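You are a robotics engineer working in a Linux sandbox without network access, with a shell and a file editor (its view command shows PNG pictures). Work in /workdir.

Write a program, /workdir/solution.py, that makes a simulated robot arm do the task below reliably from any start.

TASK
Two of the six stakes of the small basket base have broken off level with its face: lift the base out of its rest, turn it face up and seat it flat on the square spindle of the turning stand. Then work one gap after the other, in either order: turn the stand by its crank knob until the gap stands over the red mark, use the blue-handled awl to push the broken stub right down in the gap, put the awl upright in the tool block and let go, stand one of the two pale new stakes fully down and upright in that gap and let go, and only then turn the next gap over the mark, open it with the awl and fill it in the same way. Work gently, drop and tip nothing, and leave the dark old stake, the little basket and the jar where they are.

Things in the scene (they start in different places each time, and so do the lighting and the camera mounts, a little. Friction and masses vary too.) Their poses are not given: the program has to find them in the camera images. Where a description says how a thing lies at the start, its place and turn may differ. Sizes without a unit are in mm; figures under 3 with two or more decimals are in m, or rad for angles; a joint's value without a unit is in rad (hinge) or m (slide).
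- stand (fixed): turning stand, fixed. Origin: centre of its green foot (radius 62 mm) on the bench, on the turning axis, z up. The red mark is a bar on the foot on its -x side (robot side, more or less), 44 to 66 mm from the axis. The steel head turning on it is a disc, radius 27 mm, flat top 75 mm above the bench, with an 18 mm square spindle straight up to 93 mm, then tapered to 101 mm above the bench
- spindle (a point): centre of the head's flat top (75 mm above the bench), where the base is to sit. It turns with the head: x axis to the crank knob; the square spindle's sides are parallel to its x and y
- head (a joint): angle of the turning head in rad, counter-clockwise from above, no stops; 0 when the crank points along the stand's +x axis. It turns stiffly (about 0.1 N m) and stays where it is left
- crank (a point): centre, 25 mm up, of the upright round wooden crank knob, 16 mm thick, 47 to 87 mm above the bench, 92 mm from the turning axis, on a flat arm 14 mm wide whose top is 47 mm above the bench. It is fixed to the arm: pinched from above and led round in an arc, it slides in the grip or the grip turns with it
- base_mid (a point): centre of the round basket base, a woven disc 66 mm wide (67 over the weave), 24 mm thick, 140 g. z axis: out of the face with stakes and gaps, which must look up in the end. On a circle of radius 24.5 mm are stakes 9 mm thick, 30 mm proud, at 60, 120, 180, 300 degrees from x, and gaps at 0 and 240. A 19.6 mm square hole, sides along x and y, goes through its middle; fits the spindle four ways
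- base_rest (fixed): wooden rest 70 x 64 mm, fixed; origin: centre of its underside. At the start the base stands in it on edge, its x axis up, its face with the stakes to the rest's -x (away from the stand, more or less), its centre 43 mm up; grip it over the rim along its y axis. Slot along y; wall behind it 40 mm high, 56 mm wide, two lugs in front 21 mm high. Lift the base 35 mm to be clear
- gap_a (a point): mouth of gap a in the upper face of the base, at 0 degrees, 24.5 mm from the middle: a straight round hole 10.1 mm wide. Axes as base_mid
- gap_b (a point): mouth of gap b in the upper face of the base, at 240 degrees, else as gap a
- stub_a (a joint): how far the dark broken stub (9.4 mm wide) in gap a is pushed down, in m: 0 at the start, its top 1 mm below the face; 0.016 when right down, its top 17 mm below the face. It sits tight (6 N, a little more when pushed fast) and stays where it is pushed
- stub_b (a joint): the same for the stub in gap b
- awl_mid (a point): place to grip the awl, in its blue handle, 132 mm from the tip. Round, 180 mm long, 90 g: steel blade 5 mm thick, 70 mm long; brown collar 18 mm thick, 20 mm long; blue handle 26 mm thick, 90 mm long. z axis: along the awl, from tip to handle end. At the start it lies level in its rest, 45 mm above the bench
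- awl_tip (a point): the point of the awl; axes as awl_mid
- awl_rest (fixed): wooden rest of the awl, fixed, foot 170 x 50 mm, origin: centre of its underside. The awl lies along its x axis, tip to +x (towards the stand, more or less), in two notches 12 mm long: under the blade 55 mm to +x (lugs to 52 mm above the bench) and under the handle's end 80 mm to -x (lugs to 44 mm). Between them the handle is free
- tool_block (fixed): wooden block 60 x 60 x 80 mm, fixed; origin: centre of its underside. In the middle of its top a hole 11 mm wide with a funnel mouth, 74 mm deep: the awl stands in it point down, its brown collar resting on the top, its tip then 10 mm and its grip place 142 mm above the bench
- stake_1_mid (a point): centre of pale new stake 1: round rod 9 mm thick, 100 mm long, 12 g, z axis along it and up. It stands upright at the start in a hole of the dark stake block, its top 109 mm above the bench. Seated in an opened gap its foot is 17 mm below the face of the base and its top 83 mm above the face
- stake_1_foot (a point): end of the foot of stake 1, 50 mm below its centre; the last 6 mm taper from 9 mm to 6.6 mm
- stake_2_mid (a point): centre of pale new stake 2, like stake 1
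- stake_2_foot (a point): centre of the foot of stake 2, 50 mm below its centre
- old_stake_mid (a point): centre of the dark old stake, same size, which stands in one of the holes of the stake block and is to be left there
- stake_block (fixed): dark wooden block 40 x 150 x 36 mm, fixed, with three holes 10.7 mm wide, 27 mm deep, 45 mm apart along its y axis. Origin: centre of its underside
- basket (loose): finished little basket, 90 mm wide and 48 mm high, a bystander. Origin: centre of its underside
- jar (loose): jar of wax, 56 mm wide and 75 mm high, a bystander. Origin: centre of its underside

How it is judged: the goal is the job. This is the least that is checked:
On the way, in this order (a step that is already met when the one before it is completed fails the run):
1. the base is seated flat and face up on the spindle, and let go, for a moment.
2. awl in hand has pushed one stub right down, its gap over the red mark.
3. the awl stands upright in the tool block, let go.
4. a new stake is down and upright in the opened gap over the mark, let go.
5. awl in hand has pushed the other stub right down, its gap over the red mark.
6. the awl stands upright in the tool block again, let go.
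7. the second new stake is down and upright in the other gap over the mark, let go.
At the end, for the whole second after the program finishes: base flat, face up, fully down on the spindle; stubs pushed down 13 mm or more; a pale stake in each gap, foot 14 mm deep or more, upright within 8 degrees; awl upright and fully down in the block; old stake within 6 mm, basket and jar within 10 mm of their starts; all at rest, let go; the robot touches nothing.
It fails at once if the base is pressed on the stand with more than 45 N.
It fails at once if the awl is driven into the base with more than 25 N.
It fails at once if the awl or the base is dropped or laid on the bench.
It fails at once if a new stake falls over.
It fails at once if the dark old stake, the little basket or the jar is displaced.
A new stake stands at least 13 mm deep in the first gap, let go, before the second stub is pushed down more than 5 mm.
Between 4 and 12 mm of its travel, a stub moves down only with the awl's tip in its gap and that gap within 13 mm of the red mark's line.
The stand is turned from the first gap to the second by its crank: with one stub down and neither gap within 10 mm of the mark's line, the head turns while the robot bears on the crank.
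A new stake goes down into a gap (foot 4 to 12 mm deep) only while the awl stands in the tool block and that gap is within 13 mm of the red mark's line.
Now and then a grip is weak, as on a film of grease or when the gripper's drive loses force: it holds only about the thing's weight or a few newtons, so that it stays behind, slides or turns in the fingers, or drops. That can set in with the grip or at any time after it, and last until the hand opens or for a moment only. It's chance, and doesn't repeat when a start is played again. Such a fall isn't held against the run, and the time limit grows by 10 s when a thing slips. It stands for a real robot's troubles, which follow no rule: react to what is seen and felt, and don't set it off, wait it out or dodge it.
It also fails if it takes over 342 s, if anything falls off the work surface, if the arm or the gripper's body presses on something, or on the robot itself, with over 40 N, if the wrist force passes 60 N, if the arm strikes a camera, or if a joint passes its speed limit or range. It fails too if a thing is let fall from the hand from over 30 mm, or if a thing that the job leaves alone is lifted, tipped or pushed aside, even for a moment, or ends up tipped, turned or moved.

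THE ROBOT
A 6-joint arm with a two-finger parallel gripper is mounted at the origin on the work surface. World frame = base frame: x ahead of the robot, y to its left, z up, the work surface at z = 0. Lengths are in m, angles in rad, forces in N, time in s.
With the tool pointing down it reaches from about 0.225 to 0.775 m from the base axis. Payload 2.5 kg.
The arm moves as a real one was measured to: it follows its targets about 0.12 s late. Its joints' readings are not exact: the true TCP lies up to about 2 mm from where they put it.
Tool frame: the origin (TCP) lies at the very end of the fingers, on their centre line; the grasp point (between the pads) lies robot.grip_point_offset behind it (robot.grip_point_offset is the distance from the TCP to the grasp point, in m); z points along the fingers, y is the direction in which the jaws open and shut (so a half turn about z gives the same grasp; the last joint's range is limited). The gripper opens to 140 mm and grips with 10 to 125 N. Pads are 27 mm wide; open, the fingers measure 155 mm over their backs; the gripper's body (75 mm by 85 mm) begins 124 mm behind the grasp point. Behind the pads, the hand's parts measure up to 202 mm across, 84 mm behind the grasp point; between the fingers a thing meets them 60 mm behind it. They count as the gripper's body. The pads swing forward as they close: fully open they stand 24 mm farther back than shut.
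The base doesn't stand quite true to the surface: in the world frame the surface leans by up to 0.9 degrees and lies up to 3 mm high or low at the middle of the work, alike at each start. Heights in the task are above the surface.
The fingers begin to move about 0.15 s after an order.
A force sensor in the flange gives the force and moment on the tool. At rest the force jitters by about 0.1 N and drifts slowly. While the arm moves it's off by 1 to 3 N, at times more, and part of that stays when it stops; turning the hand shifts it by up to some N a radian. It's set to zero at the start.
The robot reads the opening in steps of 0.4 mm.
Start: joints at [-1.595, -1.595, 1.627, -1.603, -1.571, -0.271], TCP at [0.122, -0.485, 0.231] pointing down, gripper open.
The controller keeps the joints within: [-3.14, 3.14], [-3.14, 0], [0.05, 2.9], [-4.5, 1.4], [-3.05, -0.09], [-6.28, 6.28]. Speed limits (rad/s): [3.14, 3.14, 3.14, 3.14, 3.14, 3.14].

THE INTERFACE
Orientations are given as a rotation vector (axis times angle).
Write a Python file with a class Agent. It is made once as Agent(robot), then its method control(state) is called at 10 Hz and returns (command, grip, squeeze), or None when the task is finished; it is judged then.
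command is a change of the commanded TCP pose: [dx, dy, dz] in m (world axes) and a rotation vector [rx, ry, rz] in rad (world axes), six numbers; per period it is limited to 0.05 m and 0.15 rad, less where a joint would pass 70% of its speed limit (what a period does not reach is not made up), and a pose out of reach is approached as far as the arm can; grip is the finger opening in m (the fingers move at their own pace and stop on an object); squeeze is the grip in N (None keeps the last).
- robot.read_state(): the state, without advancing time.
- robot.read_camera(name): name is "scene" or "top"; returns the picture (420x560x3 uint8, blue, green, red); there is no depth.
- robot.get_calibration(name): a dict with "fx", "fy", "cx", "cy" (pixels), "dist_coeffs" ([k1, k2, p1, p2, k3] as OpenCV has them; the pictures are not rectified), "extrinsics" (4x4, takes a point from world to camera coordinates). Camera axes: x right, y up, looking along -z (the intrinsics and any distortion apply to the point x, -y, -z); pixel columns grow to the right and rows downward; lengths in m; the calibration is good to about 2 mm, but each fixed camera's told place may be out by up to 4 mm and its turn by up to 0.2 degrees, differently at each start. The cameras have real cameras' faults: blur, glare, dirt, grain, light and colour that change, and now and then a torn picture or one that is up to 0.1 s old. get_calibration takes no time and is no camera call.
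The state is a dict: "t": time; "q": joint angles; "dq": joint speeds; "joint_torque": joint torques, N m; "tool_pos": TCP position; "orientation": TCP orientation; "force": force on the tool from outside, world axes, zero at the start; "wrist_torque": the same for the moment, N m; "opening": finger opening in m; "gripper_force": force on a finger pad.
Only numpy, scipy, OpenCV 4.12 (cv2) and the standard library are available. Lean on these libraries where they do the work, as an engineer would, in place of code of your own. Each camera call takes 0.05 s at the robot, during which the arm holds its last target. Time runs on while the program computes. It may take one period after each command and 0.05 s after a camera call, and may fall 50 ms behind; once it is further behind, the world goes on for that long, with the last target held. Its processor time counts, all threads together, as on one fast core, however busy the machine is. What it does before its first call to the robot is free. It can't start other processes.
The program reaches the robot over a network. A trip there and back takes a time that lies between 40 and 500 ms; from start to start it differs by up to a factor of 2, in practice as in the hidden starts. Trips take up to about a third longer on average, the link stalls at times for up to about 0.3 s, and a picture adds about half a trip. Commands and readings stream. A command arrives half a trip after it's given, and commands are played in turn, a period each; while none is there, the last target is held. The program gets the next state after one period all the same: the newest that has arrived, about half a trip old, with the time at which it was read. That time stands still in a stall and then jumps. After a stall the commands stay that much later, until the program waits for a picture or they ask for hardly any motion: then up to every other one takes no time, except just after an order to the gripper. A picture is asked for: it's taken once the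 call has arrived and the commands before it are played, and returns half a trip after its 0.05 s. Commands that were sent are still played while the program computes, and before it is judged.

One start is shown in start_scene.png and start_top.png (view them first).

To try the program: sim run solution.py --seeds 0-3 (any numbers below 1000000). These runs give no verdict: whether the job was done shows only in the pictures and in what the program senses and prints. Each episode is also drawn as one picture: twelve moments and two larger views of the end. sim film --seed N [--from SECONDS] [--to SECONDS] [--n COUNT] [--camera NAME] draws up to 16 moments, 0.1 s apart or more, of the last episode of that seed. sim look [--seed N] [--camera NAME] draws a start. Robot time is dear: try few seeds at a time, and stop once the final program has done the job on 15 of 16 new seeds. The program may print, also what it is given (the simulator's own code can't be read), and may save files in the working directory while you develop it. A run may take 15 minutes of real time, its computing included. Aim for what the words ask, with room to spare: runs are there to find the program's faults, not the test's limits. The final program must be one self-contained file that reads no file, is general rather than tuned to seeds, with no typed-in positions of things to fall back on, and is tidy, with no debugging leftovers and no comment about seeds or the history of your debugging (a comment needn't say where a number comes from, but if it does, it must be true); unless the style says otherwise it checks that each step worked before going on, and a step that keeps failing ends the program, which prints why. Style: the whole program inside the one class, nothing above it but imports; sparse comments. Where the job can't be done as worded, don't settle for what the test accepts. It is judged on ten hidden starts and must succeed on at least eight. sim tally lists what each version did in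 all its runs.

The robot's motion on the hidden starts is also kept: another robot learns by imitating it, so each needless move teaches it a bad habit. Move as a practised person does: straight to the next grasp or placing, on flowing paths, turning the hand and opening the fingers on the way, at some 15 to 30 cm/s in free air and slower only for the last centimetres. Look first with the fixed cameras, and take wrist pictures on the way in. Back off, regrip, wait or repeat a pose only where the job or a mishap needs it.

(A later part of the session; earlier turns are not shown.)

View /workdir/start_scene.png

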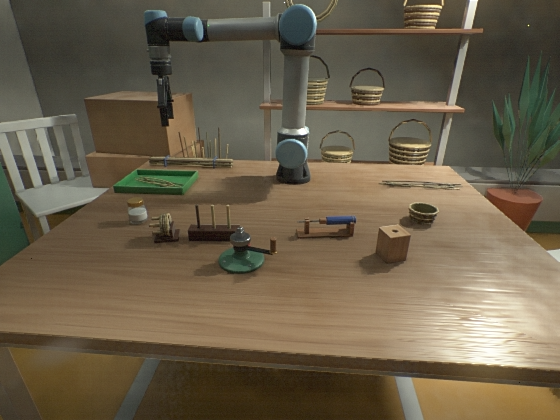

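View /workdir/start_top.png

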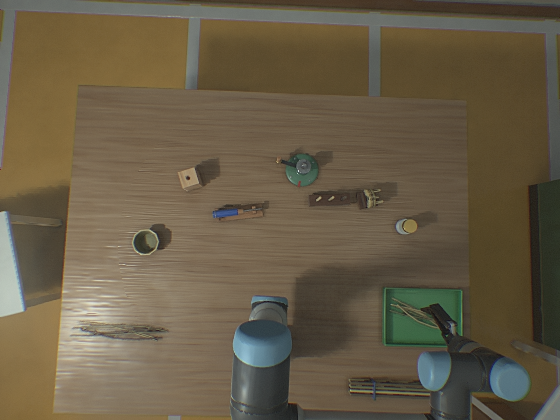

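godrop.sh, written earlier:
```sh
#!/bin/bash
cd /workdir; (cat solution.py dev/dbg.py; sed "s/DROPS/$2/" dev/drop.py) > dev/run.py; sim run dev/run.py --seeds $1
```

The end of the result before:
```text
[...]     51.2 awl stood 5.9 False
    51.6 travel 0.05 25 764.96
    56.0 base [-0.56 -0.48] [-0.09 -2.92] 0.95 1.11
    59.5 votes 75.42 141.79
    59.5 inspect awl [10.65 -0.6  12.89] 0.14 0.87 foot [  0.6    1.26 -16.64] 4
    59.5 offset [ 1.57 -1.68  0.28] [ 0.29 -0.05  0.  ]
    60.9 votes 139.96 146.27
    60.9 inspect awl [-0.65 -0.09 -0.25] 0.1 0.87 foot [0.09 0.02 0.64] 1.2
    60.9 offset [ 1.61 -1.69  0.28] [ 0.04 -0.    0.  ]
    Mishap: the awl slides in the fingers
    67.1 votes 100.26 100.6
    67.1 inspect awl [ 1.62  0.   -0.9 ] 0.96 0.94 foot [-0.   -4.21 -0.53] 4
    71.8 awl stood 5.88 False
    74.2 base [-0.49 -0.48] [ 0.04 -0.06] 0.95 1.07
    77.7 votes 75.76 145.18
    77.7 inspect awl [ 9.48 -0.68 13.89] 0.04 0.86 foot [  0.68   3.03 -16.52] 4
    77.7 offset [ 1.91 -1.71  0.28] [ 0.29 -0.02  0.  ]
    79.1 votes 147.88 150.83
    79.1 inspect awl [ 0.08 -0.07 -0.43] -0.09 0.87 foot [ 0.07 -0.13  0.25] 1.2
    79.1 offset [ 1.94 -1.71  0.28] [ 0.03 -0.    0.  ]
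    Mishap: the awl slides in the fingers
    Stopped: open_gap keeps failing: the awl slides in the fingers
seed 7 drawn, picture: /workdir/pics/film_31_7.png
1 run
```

```bash
cd /workdir && export OMP_NUM_THREADS=1; python dev/lg.py 65137 33-46-2; python dev/sn2.py 65137-39-80; sim film --seed 7 --from 24 --to 52 --n 16
```

View /workdir/pics/a.png

```text

33.2 [ 393.8 -190.   235.7] [ 321.  -245.8  243.9] F [ 0.1 -0.5 -0.2] T [-38.   4.  -1.] 45.9 0.0
33.4 [ 436.5 -157.6  229.1] [ 362.6 -214.3  239.6] F [ 1.4 -1.5 -1. ] T [-51.   8.  -1.] 45.9 0.0
33.6 [ 478.9 -125.3  220.9] [ 405.3 -181.9  234. ] F [ 0.4 -1.4  0. ] T [-63.  14.  -2.] 45.9 0.0
33.8 [521.  -93.  210.7] [ 447.4 -149.8  227. ] F [-0.5 -1.2  0.9] T [-73.  18.  -1.] 45.9 0.0
34.0 [562.7 -60.9 198. ] [ 483.3 -122.5  219.8] F [-1.4 -1.7 -1. ] T [-84.  25.  -1.] 45.9 0.0
34.2 [603.7 -29.1 182. ] [530.6 -86.3 207.9] F [-0.5 -2.   0.1] T [-94.  35.  -2.] 45.9 0.0
34.4 [643.3   2.  161.3] [572.2 -54.3 194.5] F [-0.5 -1.8  0.1] T [-102.   41.   -2.] 45.9 0.0
34.6 [680.   31.5 133.1] [613.  -22.7 177.5] F [-1.1 -1.8  0.6] T [-109.   50.   -2.] 45.9 0.0
34.8 [707.7  55.   94.2] [652.1   8.  155.2] F [-0.2 -1.4  1.4] T [-112.   56.   -1.] 45.9 0.0
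35.0 [716.4  63.8  61.8] [687.2  36.5 124.4] F [ 0.2 -2.4  1.7] T [-115.   61.   -4.] 45.9 0.0
35.2 [723.2  74.7  46.9] [709.9  56.8  86.3] F [-0.2 -2.9 -0.1] T [-124.   69.   -5.] 45.9 0.0
35.4 [730.4  86.5  33. ] [717.7  66.1  58.9] F [-0.1 -3.2 -0.7] T [-132.   77.   -3.] 45.9 0.0
35.6 [734.5  93.3  25.1] [724.8  77.2  43.9] F [-1.  -2.1  0.1] T [-125.   73.   -2.] 45.9 0.0
35.8 [734.5  93.3  25.1] [731.5  88.4  30.8] F [-0.7 -2.  -0.9] T [-124.   74.   -2.] 45.9 0.0
36.6 [734.5  93.3  36.8] [734.5  93.3  25.2] F [-1.3 -2.9  0.9] T [-110.   76.    7.] 25.0 15.5
36.8 [732.2  92.   60. ] [734.4  93.3  27.5] F [-1.2 -2.5 -1.8] T [-148.   88.   -2.] 25.0 15.4
37.0 [720.6  85.4  84.1] [734.3  93.2  40.4] F [ 0.1 -2.  -1.8] T [-146.   84.   -5.] 25.0 15.4
37.2 [705.4  76.8 109.2] [729.3  90.2  65.3] F [ 0.2 -3.  -0.9] T [-135.   84.   -7.] 25.0 15.4
37.4 [689.9  68.  132.5] [717.6  83.9  87.9] F [-0.7 -2.2 -1.6] T [-107.   96.   -1.] 25.0 15.4
37.6 [674.3  59.2 154.7] [702.1  75.2 113.6] F [-1.4 -2.9 -1. ] T [-74.  97.   1.] 25.0 15.4
37.8 [658.6  50.3 176. ] [686.7  66.4 136.7] F [-0.9 -1.3 -1. ] T [-46.  89.   1.] 25.0 15.4
38.0 [642.8  41.3 196.4] [671.2  57.5 158.8] F [-1.4 -2.6  0. ] T [-21.  71.   2.] 25.0 15.4
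38.2 [626.9  32.3 216. ] [655.5  48.5 180. ] F [-1.6 -1.2 -0.5] T [-7. 49.  1.] 25.0 15.4
38.4 [610.9  23.3 234.9] [639.7  39.5 200.3] F [-1.1 -2.1 -0.5] T [-1. 21.  2.] 25.0 15.4
38.6 [594.8  14.2 252.7] [623.7  30.4 219.9] F [-0.6 -2.2 -1.4] T [-6. -7.  2.] 25.0 15.4
38.8 [578.6   5.  269.3] [607.6  21.2 238.4] F [-1.7 -3.1 -1.2] T [-23. -29.   3.] 25.0 15.4
39.0 [562.2  -4.3 284.2] [591.2  12.1 256. ] F [-1.3 -2.6 -1.2] T [-47. -47.   3.] 25.0 15.4
39.2 [545.7 -13.7 296.1] [574.8   2.8 272.2] F [-1.9 -2.2 -0.6] T [-75. -50.   4.] 25.0 15.4
39.4 [530.3 -22.4 299.7] [559.6  -5.6 285.4] F [-2.3 -2.6 -0.6] T [-105.  -47.    5.] 25.0 15.4
39.6 [524.3 -25.8 282.2] [541.7 -15.8 297. ] F [-3.  -3.4 -1.2] T [-138.  -24.   10.] 25.0 15.4
39.8 [524.3 -25.8 270.9] [528.4 -23.7 295.8] F [-4.4 -3.8 -0.7] T [-161.   10.   22.] 25.0 15.4
40.0 [524.3 -25.8 270.9] [524.5 -25.8 279. ] F [-3.9 -2.9 -1.5] T [-171.    5.   12.] 25.0 15.4
40.7 [524.6 -26.3 260.2] [526.  -26.2 270.8] F [-3.3 -2.2 -1.4] T [-163.    3.    9.] 25.0 15.4
40.9 [524.4 -26.3 242.2] [525.3 -26.2 267.9] F [-3.2 -2.4 -1.3] T [-159.    3.    9.] 25.0 15.4
41.1 [524.3 -26.3 234.4] [524.6 -26.4 255.7] F [-3.3 -2.8 -0.7] T [-164.    4.   10.] 25.0 15.4
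41.3 [524.3 -26.3 230.4] [524.3 -26.3 241.2] F [-3.9 -2.4 -1.4] T [-166.    3.   11.] 25.0 15.4
41.5 [524.3 -26.3 228.2] [524.3 -26.4 233.6] F [-4.4 -2.  -1.9] T [-168.    3.   11.] 25.0 15.4
41.7 [524.3 -26.3 227.7] [524.3 -26.3 229.4] F [-3.4 -2.3 -2.1] T [-169.    3.   10.] 25.0 15.4
41.9 [524.3 -26.3 227.2] [524.3 -26.3 228. ] F [-3.1 -2.4 -2. ] T [-167.    2.   10.] 25.0 15.4
42.1 [524.3 -26.3 226.7] [524.3 -26.4 227.5] F [-3.5 -2.6 -1.9] T [-167.    3.   10.] 25.0 15.4
42.3 [524.3 -26.3 226.2] [524.3 -26.4 227. ] F [-3.9 -2.7 -2. ] T [-167.    2.   11.] 25.0 15.4
42.5 [524.3 -26.3 225.8] [524.3 -26.3 226.6] F [-3.8 -2.7 -1.9] T [-167.    3.   11.] 25.0 15.4
42.7 [524.3 -26.3 225.3] [524.3 -26.4 226.1] F [-3.9 -2.6 -1.7] T [-167.    3.   11.] 25.0 15.4
42.9 [524.3 -26.3 224.8] [524.3 -26.4 225.6] F [-3.9 -2.8 -2. ] T [-167.    3.   11.] 25.0 15.4
43.1 [524.3 -26.3 224.3] [524.3 -26.3 225.1] F [-3.9 -2.6 -1.8] T [-166.    4.   11.] 25.0 15.4
43.3 [524.3 -26.3 223.8] [524.3 -26.4 224.6] F [-4.3 -2.3 -1.5] T [-166.    3.   12.] 25.0 15.4
43.4 [524.3 -26.3 223.6] [524.3 -26.4 224.6] F [-4.1 -2.3 -1.7] T [-166.    3.   12.] 25.0 15.4
43.7 [524.3 -26.3 221.6] [524.3 -26.3 224. ] F [-4.2 -2.2 -2.1] T [-167.    3.   11.] 25.0 15.4
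43.9 [524.3 -26.3 219.6] [524.3 -26.4 223.6] F [-4.1 -2.4 -1.9] T [-166.    3.   12.] 25.0 15.4
44.1 [524.3 -26.3 230.5] [524.3 -26.4 221.9] F [-3.4 -2.7 -1.5] T [-166.    3.   11.] 25.0 15.4
44.3 [524.3 -26.3 254.3] [524.3 -26.3 220.1] F [-3.4 -2.3 -1.4] T [-170.    3.    9.] 25.0 15.4
44.5 [528.2  -1.  272.3] [524.3 -26.3 228.5] F [-3.1 -2.  -2.5] T [-173.    3.   10.] 25.0 15.4
44.7 [536.5  52.4 280.2] [524.4 -26.1 248.6] F [-3.4 -3.4 -2.4] T [-175.    3.   11.] 25.0 15.4
44.9 [545.3 109.3 282.6] [528.   -5.3 269.5] F [-4.8 -4.1 -2. ] T [-176.    5.   13.] 25.0 15.4
45.1 [554.1 166.4 281.7] [535.7  43.7 278.7] F [-4.  -3.5 -1.2] T [-165.    4.   12.] 25.0 15.4
45.3 [562.9 223.3 277.8] [544.5 100.3 282. ] F [-4.1 -1.4 -2.4] T [-165.    3.   11.] 25.0 15.4
45.5 [571.5 278.9 269.4] [552.9 154.9 281.6] F [-4.2 -3.5 -2.6] T [-165.    3.   11.] 25.0 15.4
45.7 [577.1 315.5 255.2] [562.1 214.1 278.1] F [-3.7 -2.7 -1.9] T [-164.    3.   10.] 25.0 15.4
45.9 [577.7 319.1 236.5] [569.6 263.  271.6] F [-2.9 -1.9 -1.7] T [-157.    2.   10.] 25.0 15.4
picture: /workdir/pics/part_1_7.png
```

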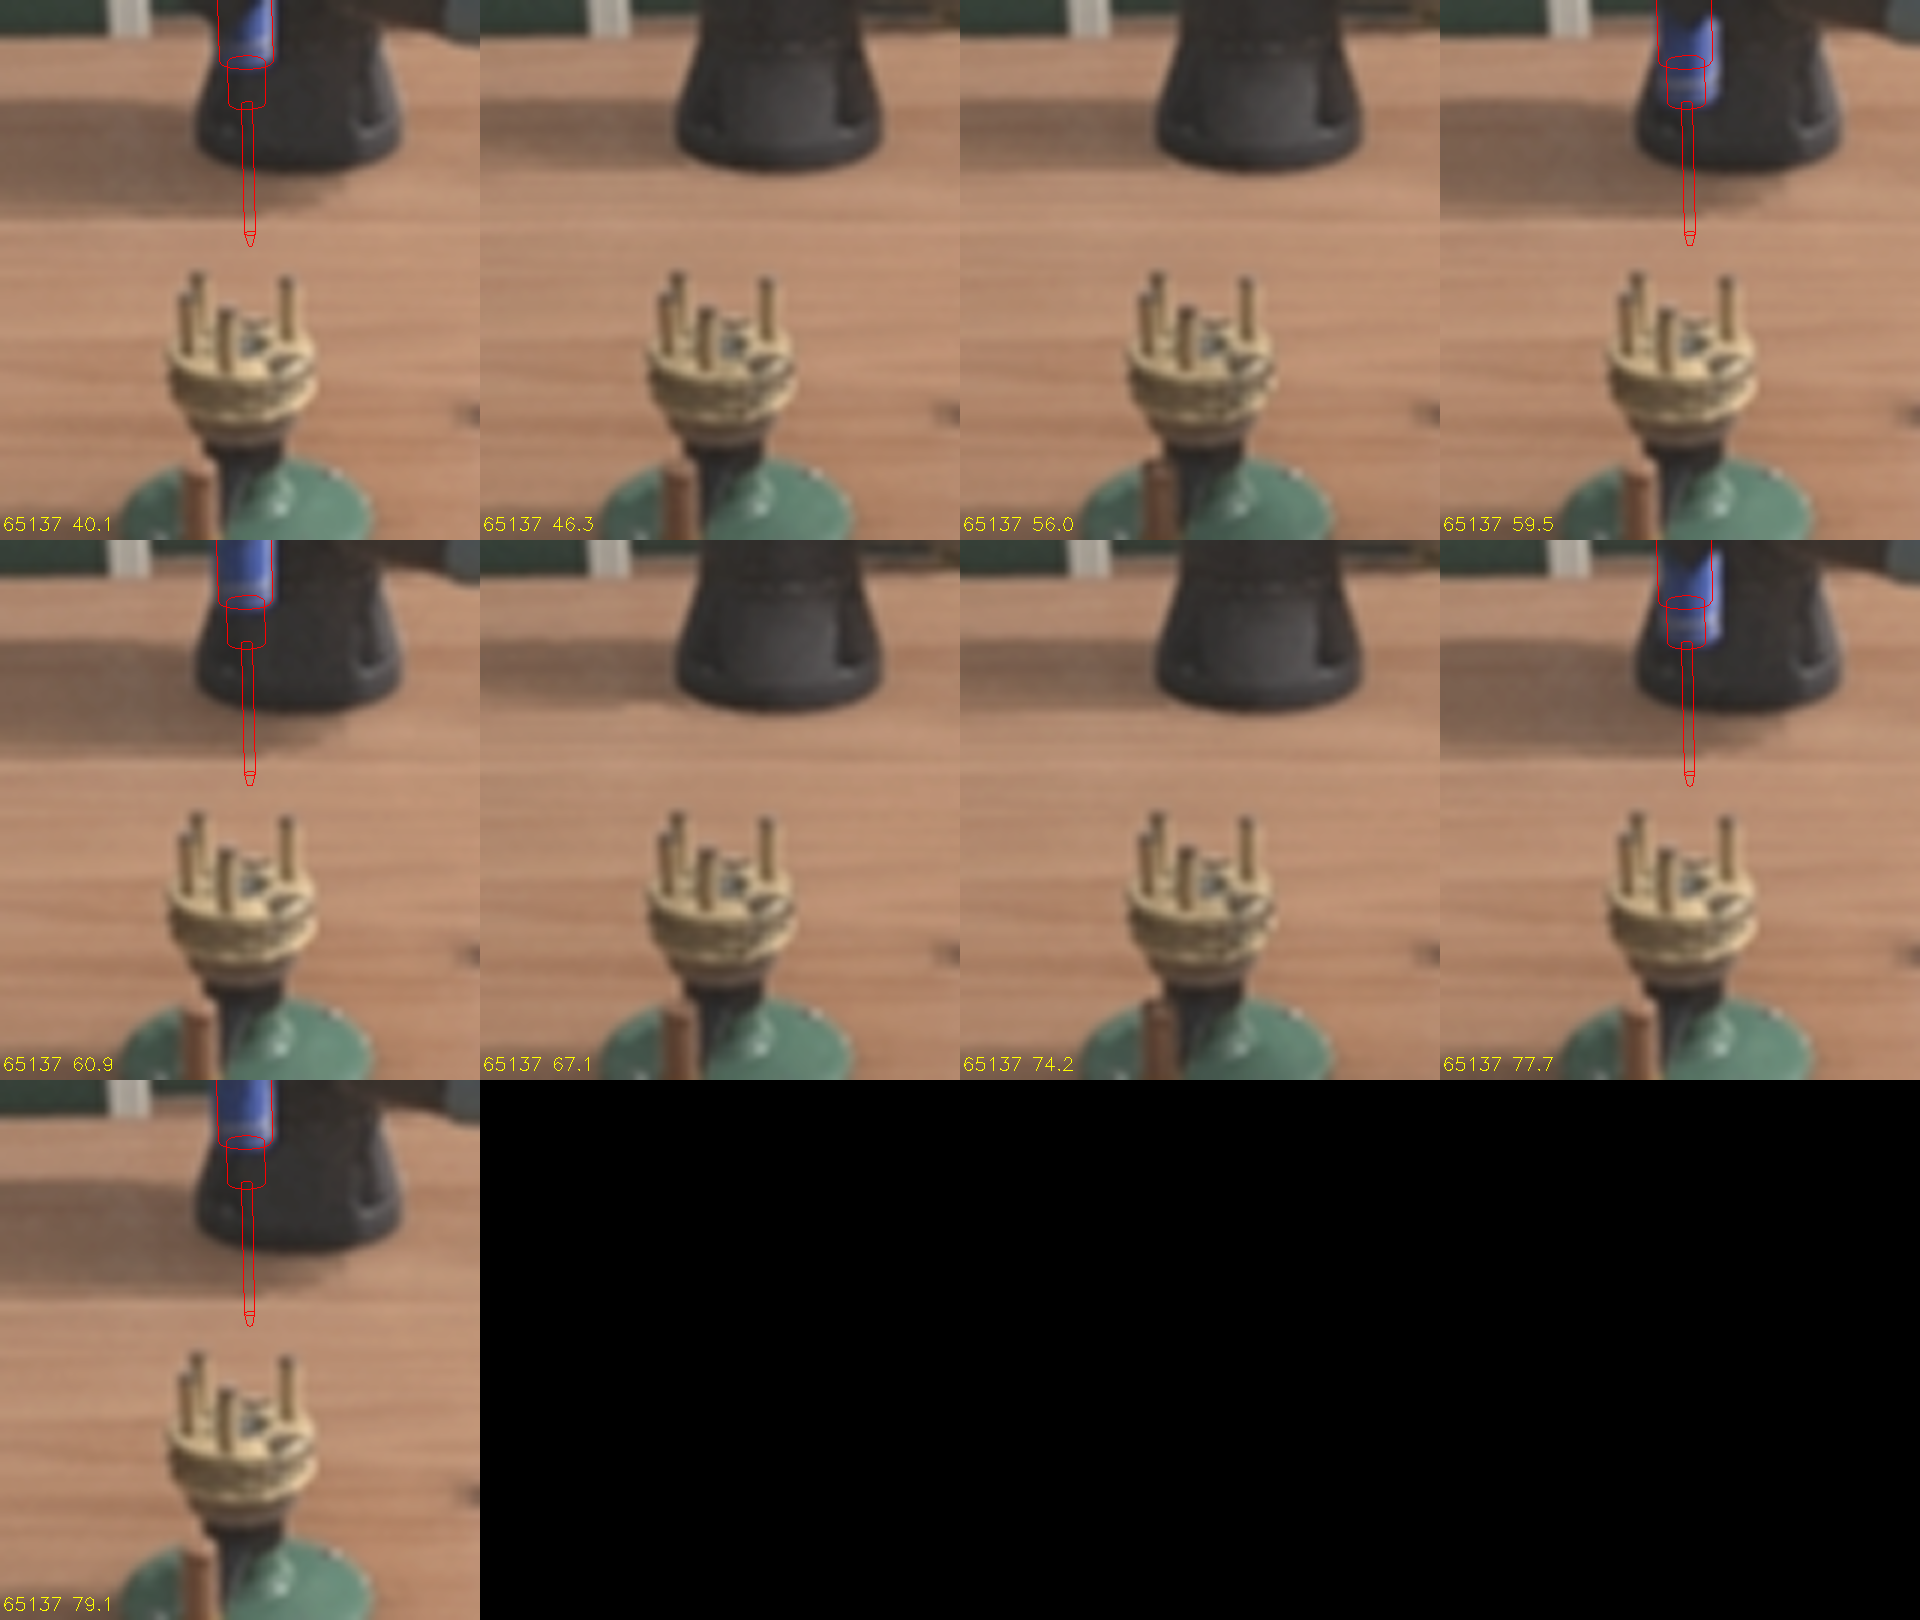

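```bash
cd /workdir && export OMP_NUM_THREADS=1; cat > dev/ly.py <<'E'
import pickle,sys,numpy as np,cv2,time
sys.path.insert(0,'.');sys.path.insert(0,'dev')
from solution import Agent
from off import Fake
np.set_printoptions(precision=2,suppress=True,linewidth=220)
r,t,name=sys.argv[1:4]
d=pickle.load(open('runs/r_%s.pkl'%r,'rb')); a=Agent(Fake(d))
i,p,v=[s for s in d['snaps'] if s[2]['state']['t']>=float(t)-.06][0]
p={n:np.float32(p[n]) for n in p}; a.pictures=lambda *k:p
a.__dict__.update(v); a.lost_at=v['goal'][:3]; a.note=print
t0=time.time(); T=a.seen_lying(name,p); print(T,time.time()-t0)
tiles=[]
for n in p:
    u=a.project(a.cams[n],a.apply(T,a.grip_point(name)*.6)).round()
    c=cv2.getRectSubPix(p[n],(130,110),(u[0],u[1])); c=np.uint8(np.clip(c*(120/c.mean()),0,255)); c=cv2.resize(c,None,fx=6,fy=6,interpolation=cv2.INTER_CUBIC)
    for _,vv in a.put(T,a.parts(name))[:5]:
        q=(a.project(a.cams[n],vv[:-1])-(u[0]-64.5,u[1]-54.5)+.5)*6; cv2.polylines(c,[cv2.convexHull(np.int32(q))],True,(0,0,255),1)
    tiles.append(c)
cv2.imwrite('pics/a.png',np.hstack(tiles))
E
python dev/ly.py 65137 29.3 awl
```

View /workdir/pics/a.png

View /workdir/pics/part_1_7.png

```text
second [0.9206196665763855]
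lying [0.93] [755.26 129.47   4.19]
loose [ 0.04 -2.28  0.11 -0.24  0.77 -1.28] 0.9708036543628219
loose [-0.06  0.04 -0.02 -0.29 -0.27  0.1 ] 0.9709403560524595
[[ -0.01   0.86  -0.52 801.54]
 [ -0.01  -0.52  -0.86 204.39]
 [ -1.    -0.     0.01  12.17]
 [  0.     0.     0.     1.  ]] 1.2588484287261963
```

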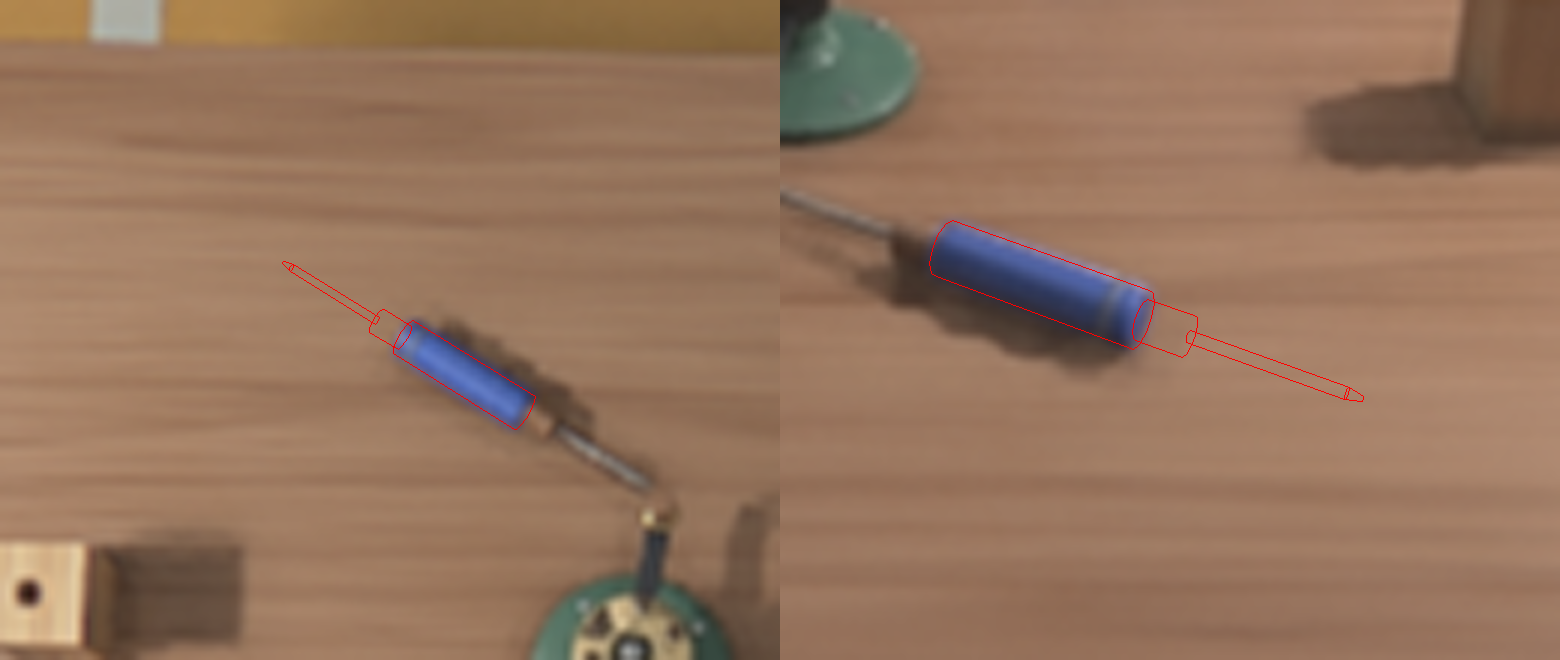

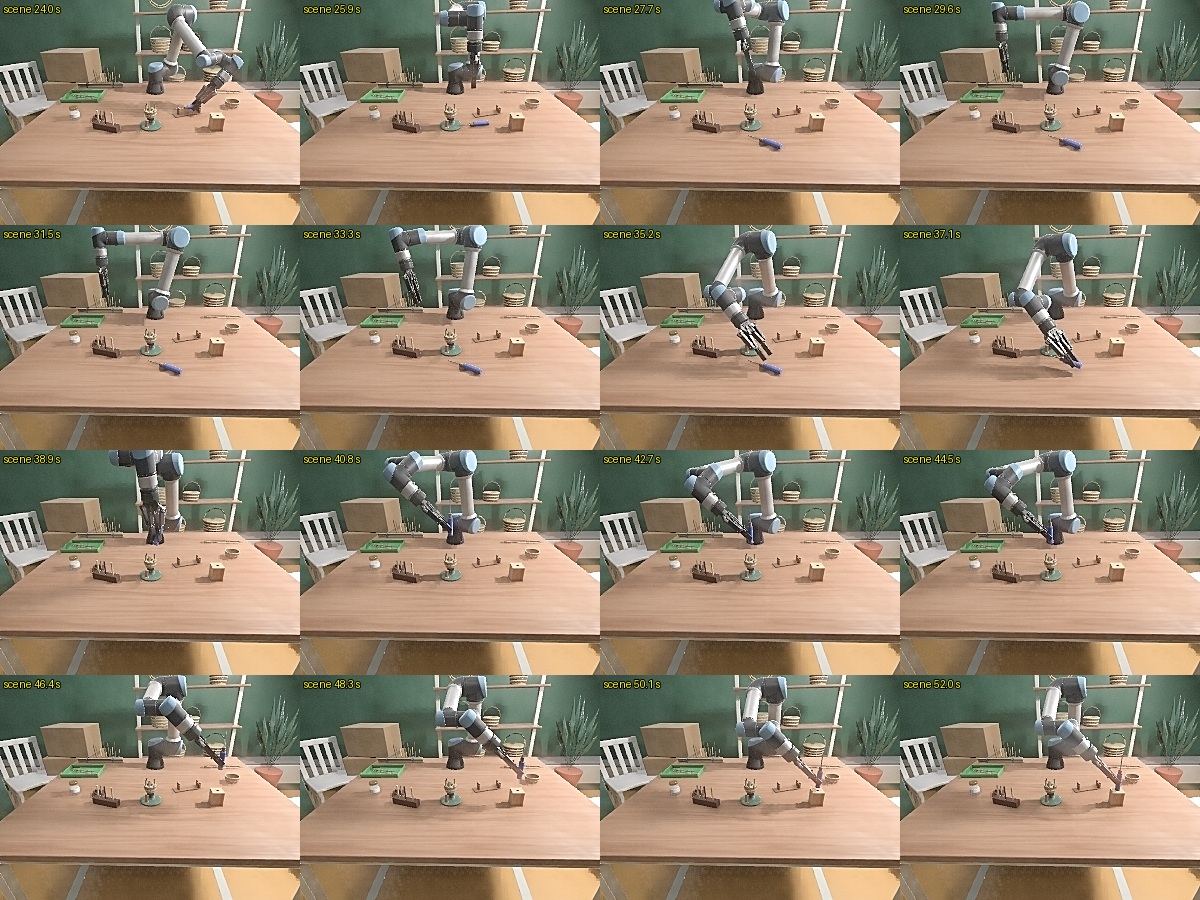

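```bash
cd /workdir && export OMP_NUM_THREADS=1; python - <<'E'
s=open('solution.py').read()
s=s.replace('''        T = self.fit_loose(name, self.flat(*place) @ T, pics, None, 0.3)
''','''        T = self.fit_loose(name, self.flat(*place) @ T, pics, None, 0.3)
        if name == "awl" and T is not None:
            T = max(T, T @ self.pose(270 * self.UP, (np.pi, 0, 0)), key=lambda pose: self.blade_contrast(pose, pics))
''')
s=s.replace('''    def fit_loose(self''','''    def blade_contrast(self, T, pics):
        masked, blade = self.arm_parts() + self.scenery(), self.put(T, self.parts("awl")[:2])
        seen = [self.explain((self.cams[n], pic, masked), blade, 0.95) for n, pic in pics.items()]
        self.note("blade", [(e.contrast, e.error) for e in seen if e])
        return sum(e.contrast - e.error for e in seen if e)

    def fit_loose(self''')
open('solution.py','w').write(s)
E
python dev/ly.py 65137 29.3 awl; ./godrop.sh 7 "awl=5, stake_1=12"
```

```text
second [0.9206196665763855]
lying [0.93] [755.26 129.47   4.19]
loose [ 0.04 -2.28  0.11 -0.24  0.77 -1.28] 0.9708036543628219
blade [(np.float32(474.4713), np.float64(309.79685740161096)), (np.float32(954.0437), np.float64(484.3133421381821))]
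blade [(np.float32(42233.58), np.float64(11828.279094243773)), (np.float32(37328.234), np.float64(11687.844156561267))]
loose [ 0.52 -0.4   0.02  0.16 -0.33  0.46] 0.973146453527405
[[ -0.01  -0.86   0.51 662.82]
 [ -0.     0.51   0.86 -27.32]
 [ -1.     0.01  -0.    14.64]
 [  0.     0.     0.     1.  ]] 1.3379151821136475
seed 7: ran (109.83 s, 5.01 s of it while the program computed)
  peaks (forces smoothed over 0.04 s; joint_speed as a share of its limit): {'wrist_N': 12.61, 'joint_speed': 0.56}
  printed:
    6.5 hand [ 0. -3.  0.] [-0.15 -0.97  0.76] 0.95
    6.5 offset [-0.14 -0.94  0.29] [-0.14 -0.94  0.29]
    11.1 votes 272.94 274.02
    11.1 inspect base [-1.53 -0.01  0.66] 1.84 0.94 foot [-0.43  0.57 -1.65] 1.2
    /workdir/runs/r_65137.pkl
    15.4 base seated 89.1 True
    15.8 turn 42.99
    20.0 crank gave 0.3 0.4 [0.37 0.63 0.  ]
    20.0 offset [-0.27 -1.14  0.29] [-0.12 -0.2   0.  ]
    23.6 base [-0.69 -0.04] [-1.18 -0.53] 0.92 1.18
    Mishap: the grip is weak
    25.9 DROP awl [396.47 240.74  53.14   1.85   0.71]
    Mishap: the awl slipped out of the fingers
    27.2 loose [-2.45  0.65  0.16 -1.02 -0.17  3.03] 0.96
    27.2 found again awl [440.59 101.23  46.49] [-0.34  0.94 -0.02]
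    30.0 base [-0.72 -0.06] [-0.16  0.01] 0.92 1.35
    33.4 votes 150.23 154.12
    33.4 inspect awl [2.25 0.76 2.39] -0.66 0.96 foot [-0.76  1.65 -3.27] 1.2
    33.4 offset [-0.77 -1.01  0.29] [-0.5   0.13  0.  ]
    35.4 stub touched 99.28
    38.9 stub down 82.48
    43.7 awl stood 12.14 True
    47.3 standing awl 0.74
    47.3 base [-0.66 -0.26] [ 0.22 -0.04] 0.91 1.12
    49.2 DROP stake_1 [ 576.51 -152.7   198.46    1.47   -0.  ]
    Mishap: the stake_1 slipped out of the fingers
    50.4 standing stake_1 -0.68
    50.4 standing stake_1 -0.5
    53.1 standing stake_1 -0.67
    53.1 standing stake_1 -0.56
    53.1 lying [0.59] [477.06 -82.55   2.23]
    53.1 loose [ 0.32 -1.26  0.02 -0.11 -0.07 -0.3 ] 0.93
    53.1 loose [ 0.21 -0.17  0.04 -0.13  0.05 -0.07] 0.93
    53.1 found again stake_1 [447.08 -44.38   4.37] [ 0.61 -0.79  0.  ]
    58.1 standing awl 0.68
    58.1 base [-0.72 -0.17] [-0.1   0.02] 0.92 1.23
    62.3 votes 84.87 88.81
    62.3 inspect stake_1 [ 0.63 -0.   -1.15] -0.57 0.97 foot [-0.   -1.25  1.06] 1.2
    64.3 stake 0 0 100.14 True
    65.7 stake 2.2 180 100.43 True
    69.0 stake 2.2 0 84.01 True
    69.0 offset [-1.7  -0.85  0.29] [-0.93  0.16  0.  ]
    69.4 turn 121.23
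    76.0 crank gave 0.32 0.55 [-1.35  1.1   0.  ]
    76.0 offset [-1.62 -1.    0.29] [ 0.08 -0.15  0.  ]
    78.8 standing stake_1 0.61
    78.8 base [-0.  -0.5] [0.52 0.2 ] 0.96 -0.52
    82.3 votes 149.64 154.6
    82.3 inspect awl [ 0.99 -0.04 -0.61] -0.19 0.96 foot [-0.04 -0.16  1.13] 1.2
    82.3 offset [-1.63 -1.01  0.29] [-0.02 -0.01  0.  ]
    84.8 stub touched 98.09
    88.3 stub down 81.29
    93.1 awl stood 11.14 True
    97.1 standing stake_1 0.69
    97.1 standing awl 0.69
    97.1 base [ 0.42 -0.2 ] [0.02 0.01] 0.93 -0.54
    Mishap: the grip is weak
    101.8 votes 56.68 56.69
    101.8 inspect stake_2 [-0.14  0.   -0.64] -0.23 0.96 foot [ 0.   -0.49  0.64] 1.2
    106.3 stake 0 0 82.36 True
    107.7 standing stake_1 0.62
    107.7 standing stake_2 0.78
    107.7 standing awl 0.69
seed 7 drawn, picture: /workdir/pics/film_32_7.png
1 run
```

```bash
cd /workdir && export OMP_NUM_THREADS=1; sed -i 's/(130,110)/(80,70)/; s/fx=6,fy=6/fx=10,fy=10/; s/u\[0\]-64.5,u\[1\]-54.5)+.5)\*6/u[0]-39.5,u[1]-34.5)+.5)*10+(0,80)/' dev/ly.py; python dev/ly.py 65137 53.1 stake_1; sim film --seed 7 --from 49 --to 51 --n 12
```

View /workdir/pics/a.png

```text
second [0.47161298990249634]
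lying [0.59] [477.06 -82.55   2.23]
loose [ 0.79 -1.34  0.06 -0.14 -0.01 -0.35] 0.9309310318251031
loose [-0.17  0.29  0.03  0.08 -0.11  0.01] 0.9285979084332674
[[   0.     -0.79   -0.61  508.23]
 [  -0.     -0.61    0.79 -123.18]
 [  -1.     -0.     -0.      4.69]
 [   0.      0.      0.      1.  ]] 0.9066426753997803
picture: /workdir/pics/part_2_7.png
```

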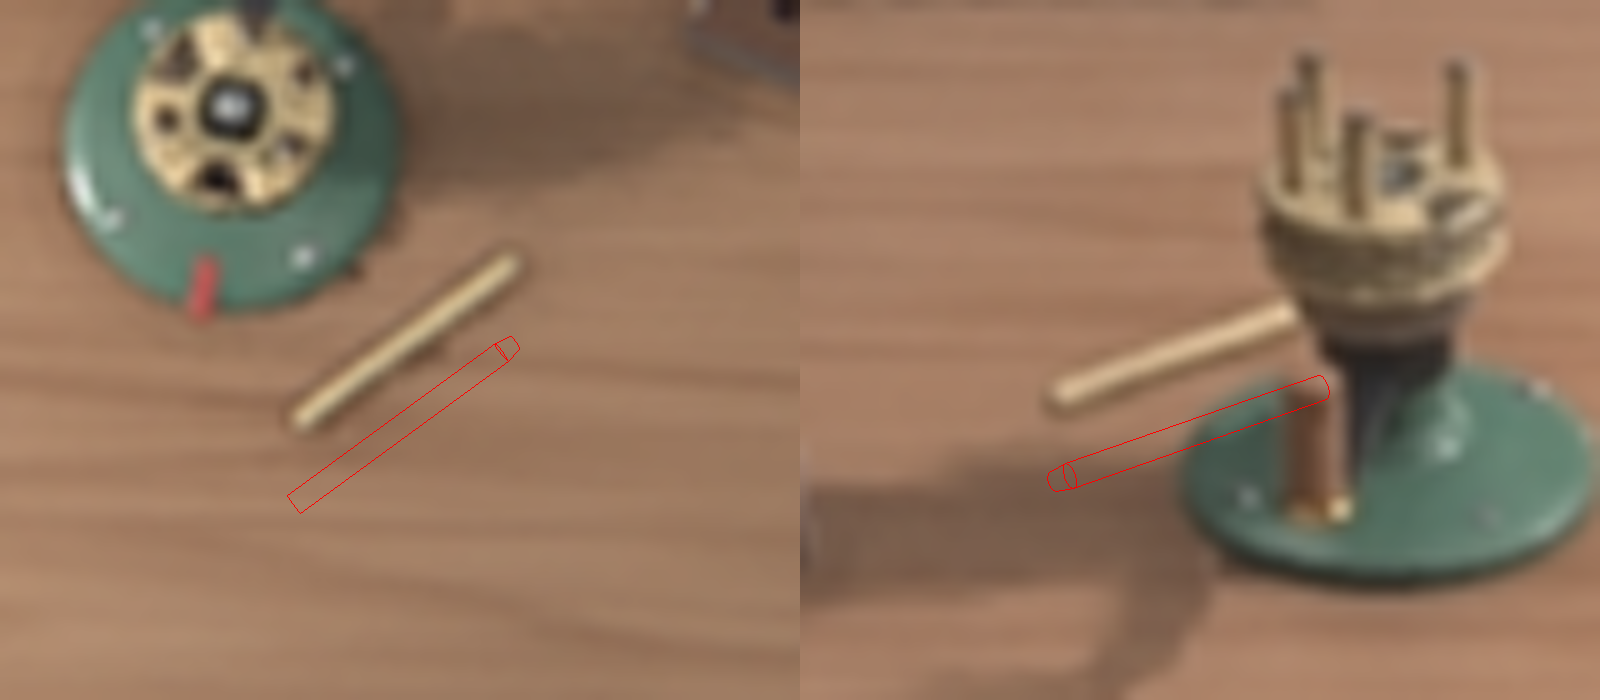

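```bash
cd /workdir && export OMP_NUM_THREADS=1; cat > dev/taper.py <<'E'
import pickle,sys,numpy as np,cv2,time
sys.path.insert(0,'.');sys.path.insert(0,'dev')
from solution import Agent
from off import Fake
np.set_printoptions(precision=3,suppress=True,linewidth=220)
tiles=[]
for r in sys.argv[1:]:
    d=pickle.load(open('runs/r_%s.pkl'%r,'rb')); a=Agent(Fake(d)); done=set()
    for i,p,v in d['snaps'][1:]:
        p={n:np.float32(p[n]) for n in p}; a.pictures=lambda *k:p
        if v['held'] and v['held'][0]=='s' and v['held'] not in done:
            done.add(v['held']); a.__dict__.update(pickle.loads(pickle.dumps(v))); a.shaken=False; a.inspect(('scene',))
            T=a.hand(a.goal)@a.in_hand; out=[]
            u=a.project(a.cams['scene'],T[:3,3]).round()
            c=cv2.getRectSubPix(p['scene'],(16,24),(u[0],u[1]-5)); tiles.append(cv2.resize(np.uint8(np.clip(c*120/c.mean(),0,255)),None,fx=10,fy=10,interpolation=cv2.INTER_NEAREST))
            for r0 in (2,2.8,4,4.8):
                parts=[a.rod('new',(r0,4),(0,6),(0,0,88)),a.rod('new',4,(6,30),(0,0,89))]
                mask=a.put(T,[a.rod('new',9,(24,50),(0,0,0))])
                x,q=a.fit([(a.cams['scene'],p['scene'],mask)],lambda x:a.put(a.pose((0,x[0],x[1]))@T,parts),np.zeros(2),[1,1],[3,3],5); out.append(1-q)
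            print(r,v['held'],np.array(out))
cv2.imwrite('pics/a.png',np.hstack(tiles))
E
python dev/taper.py 65137 78969 84764 217 82979 81880
```

View /workdir/pics/a.png

```text
65137 stake_1 [0.055 0.051 0.043 0.043]
65137 stake_2 [0.029 0.027 0.037 0.046]
78969 stake_1 [0.048 0.042 0.035 0.045]
78969 stake_2 [0.042 0.037 0.034 0.043]
84764 stake_1 [0.043 0.053 0.056 0.063]
84764 stake_2 [0.041 0.046 0.068 0.081]
217 stake_1 [0.049 0.062 0.069 0.059]
217 stake_2 [0.045 0.054 0.084 0.061]
82979 stake_1 [0.023 0.02  0.02  0.022]
82979 stake_2 [0.026 0.026 0.028 0.031]
81880 stake_1 [0.013 0.017 0.014 0.019]
81880 stake_2 [0.105 0.096 0.117 0.088]
```

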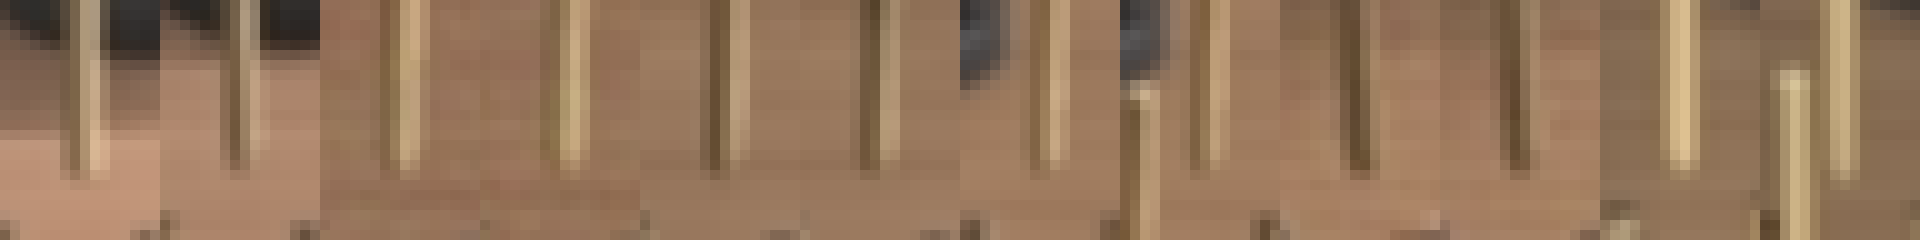

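```bash
cd /workdir && export OMP_NUM_THREADS=1; cat > dev/ly2.py <<'E'
import pickle,sys,numpy as np,cv2,time
sys.path.insert(0,'.');sys.path.insert(0,'dev')
from solution import Agent
from off import Fake
np.set_printoptions(precision=2,suppress=True,linewidth=220)
r,t,name=sys.argv[1:4]
d=pickle.load(open('runs/r_%s.pkl'%r,'rb')); a=Agent(Fake(d))
S=[s for s in d['snaps'] if abs(s[2]['state']['t']-float(t))<.06]
T=[n for i,n in d['notes'] if n[0]=='found again' and n[1]==name][0]
T=a.flat(*T[2][:2],np.arctan2(T[3][1],T[3][0]),4.5)@a.pose(turn=(0,np.pi/2,0))
for i,p,v in S:
  p={n:np.float32(p[n]) for n in p}; a.__dict__.update(v); a.note=print
  for names in (('top',),('scene',),('top','scene')):
    print(names)
    for P in (T,T@a.pose((0,0,100),(np.pi,0,0))): a.fit_loose(name,P,{n:p[n] for n in names},None,.3)
E
python dev/ly2.py 65137 53.1 stake_1
```

View /workdir/pics/part_2_7.png

```text
('top',)
loose [-0.12  0.13  0.   -0.01 -0.04  0.1 ] 0.9038762148775409
loose [-0.37  0.76 -0.01  0.04  0.06  0.12] 0.9035023495990088
('scene',)
loose [-0.46 -0.11 -0.04  0.03  0.12 -0.63] 0.9570539665988175
loose [-0.13 -0.19 -0.02 -0.13 -0.19  0.28] 0.9538547020238921
('top', 'scene')
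loose [-0.01 -0.06  0.01 -0.14 -0.1   0.08] 0.9296323599881469
loose [ 0.25  0.15  0.06 -0.   -0.12 -0.01] 0.9309285365920658
('top',)
loose [-0.08  0.15 -0.03 -0.05  0.04  0.2 ] 0.8996189714030224
loose [-0.23  0.75  0.01 -0.02  0.05  0.26] 0.9038735895453841
('scene',)
loose [-0.43  0.07 -0.02  0.05  0.2  -0.77] 0.9590437134464553
loose [ 0.25 -0.19  0.02 -0.02 -0.05 -0.23] 0.9571328640029676
('top', 'scene')
loose [-0.06 -0.01  0.03 -0.08 -0.07 -0.04] 0.9279898371866963
loose [ 0.09  0.2   0.03 -0.05 -0.06  0.08] 0.9238048877756161
```

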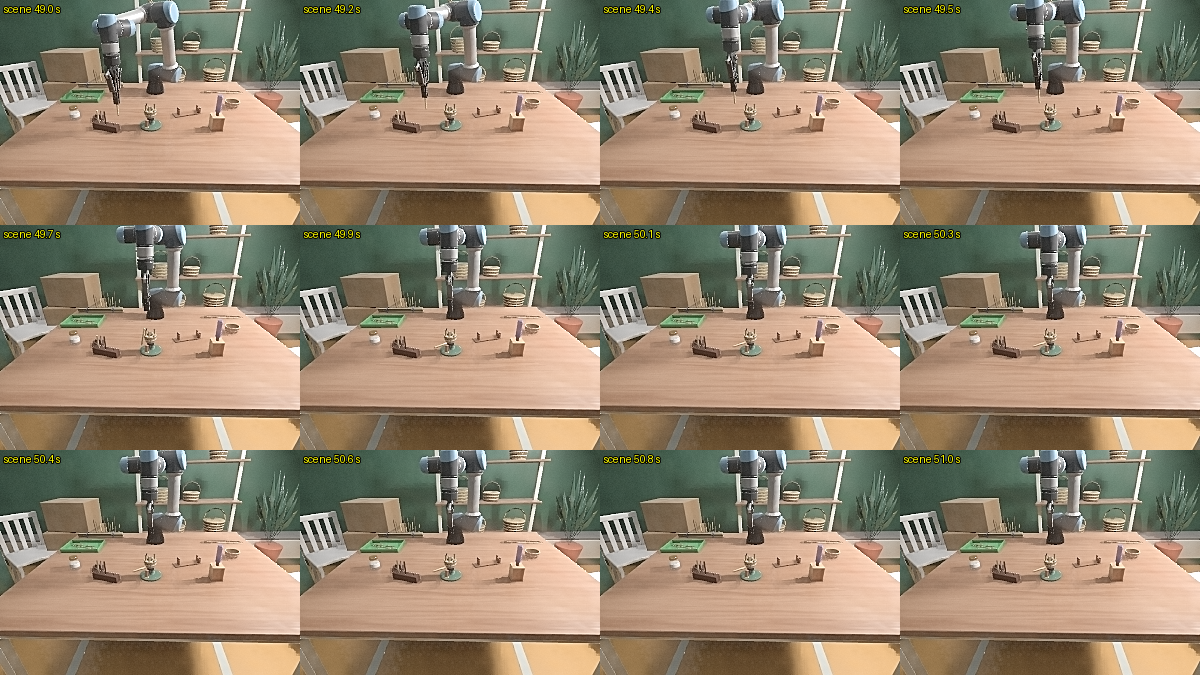

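```bash
cd /workdir && export OMP_NUM_THREADS=1; python - <<'E'
s=open('solution.py').read()
s=s.replace('''                self.shaken = True
            if self.held and self.state["opening"] < 0.002:''','''                self.shaken = True
            elif self.held:
                self.lost_at = self.felt()[:3]
            if self.held and self.state["opening"] < 0.002:''')
s=s.replace('''        self.lost_at = self.things.pop(name, self.hand(self.felt()))[:3, 3]
''','''        self.things.pop(name, None)
''')
s=s.replace('''        self.leave = 48 * back
''','''        self.leave, self.lost_at = 48 * back, grasp[:3]
''')
open('solution.py','w').write(s)
E
cat >> dev/drop.py <<'E'
    def next_step(s):
        if s.seated and 'base' in s.PLAN and len(s.PLAN) == 1: return None
        return super().next_step()
E
./godrop.sh 8-9 "base=9"
```

```text
seed 8: ran (30.98 s, 6.62 s of it while the program computed)
  peaks (forces smoothed over 0.04 s; joint_speed as a share of its limit): {'wrist_N': 5.2, 'joint_speed': 0.31}
  printed:
    6.5 hand [0. 0. 0.] [ 1.6  -0.01  0.41] 0.96
    6.5 offset [ 1.55 -0.01  0.16] [ 1.55 -0.01  0.16]
    9.3 DROP base [ 487.28 -219.56   87.11    1.33   -0.47]
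    Mishap: the base slipped out of the fingers
    14.1 lying [0.58, 0.45, 0.36, 0.35, 0.36, 0.43, 0.35, 0.43] [ 514.71 -114.67    1.27]
    14.1 loose [ 0.63 -0.18  0.3   0.2   0.51  0.96] 0.86
    14.1 loose [-0.02  0.06  0.21  0.06  0.2  -0.06] 0.86
    14.1 found again base [ 515.31 -114.79   12.51] [ 0.03 -0.01  1.  ]
    /workdir/runs/r_85379.pkl
    24.6 votes 143.73 150.85
    24.6 inspect base [ 0.06  0.   -1.46] 2.37 0.94 foot [ 0.06 -0.23  1.47] 1.2
    28.6 base seated 89.72 True
seed 9: ran (32.63 s, 6.55 s of it while the program computed)
  peaks (forces smoothed over 0.04 s; joint_speed as a share of its limit): {'wrist_N': 12.27, 'joint_speed': 0.38}
  printed:
    6.4 hand [0. 0. 0.] [ 1.64  2.21 -0.9 ] 0.96
    6.4 offset [ 1.59  2.14 -0.34] [ 1.59  2.14 -0.34]
    9.4 DROP base [ 563.94 -202.57   97.12    1.46   -0.52]
    Mishap: the base slipped out of the fingers
    14.3 lying [0.42, 0.37, 0.24, 0.23, 0.23, 0.23, 0.24, 0.24] [ 589.86 -127.39    1.62]
    14.3 loose [-0.96 -1.1   0.15  0.49 -0.08  0.14] 0.85
    14.3 loose [ 0.17 -0.    0.13  0.07 -0.08 -0.03] 0.86
    14.3 found again base [ 589.06 -128.49   12.27] [-0.01 -0.02  1.  ]
    /workdir/runs/r_84968.pkl
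    25.7 votes 215.94 215.94
    25.7 inspect base [ 1.8   0.   -0.75] 1.04 0.87 foot [-0.2  -1.87  0.78] 1.2
    30.2 base seated 88.06 True
seed 8 drawn, picture: /workdir/pics/film_34_8.png
seed 9 drawn, picture: /workdir/pics/film_34_9.png
2 run
```

View /workdir/pics/film_34_9.png

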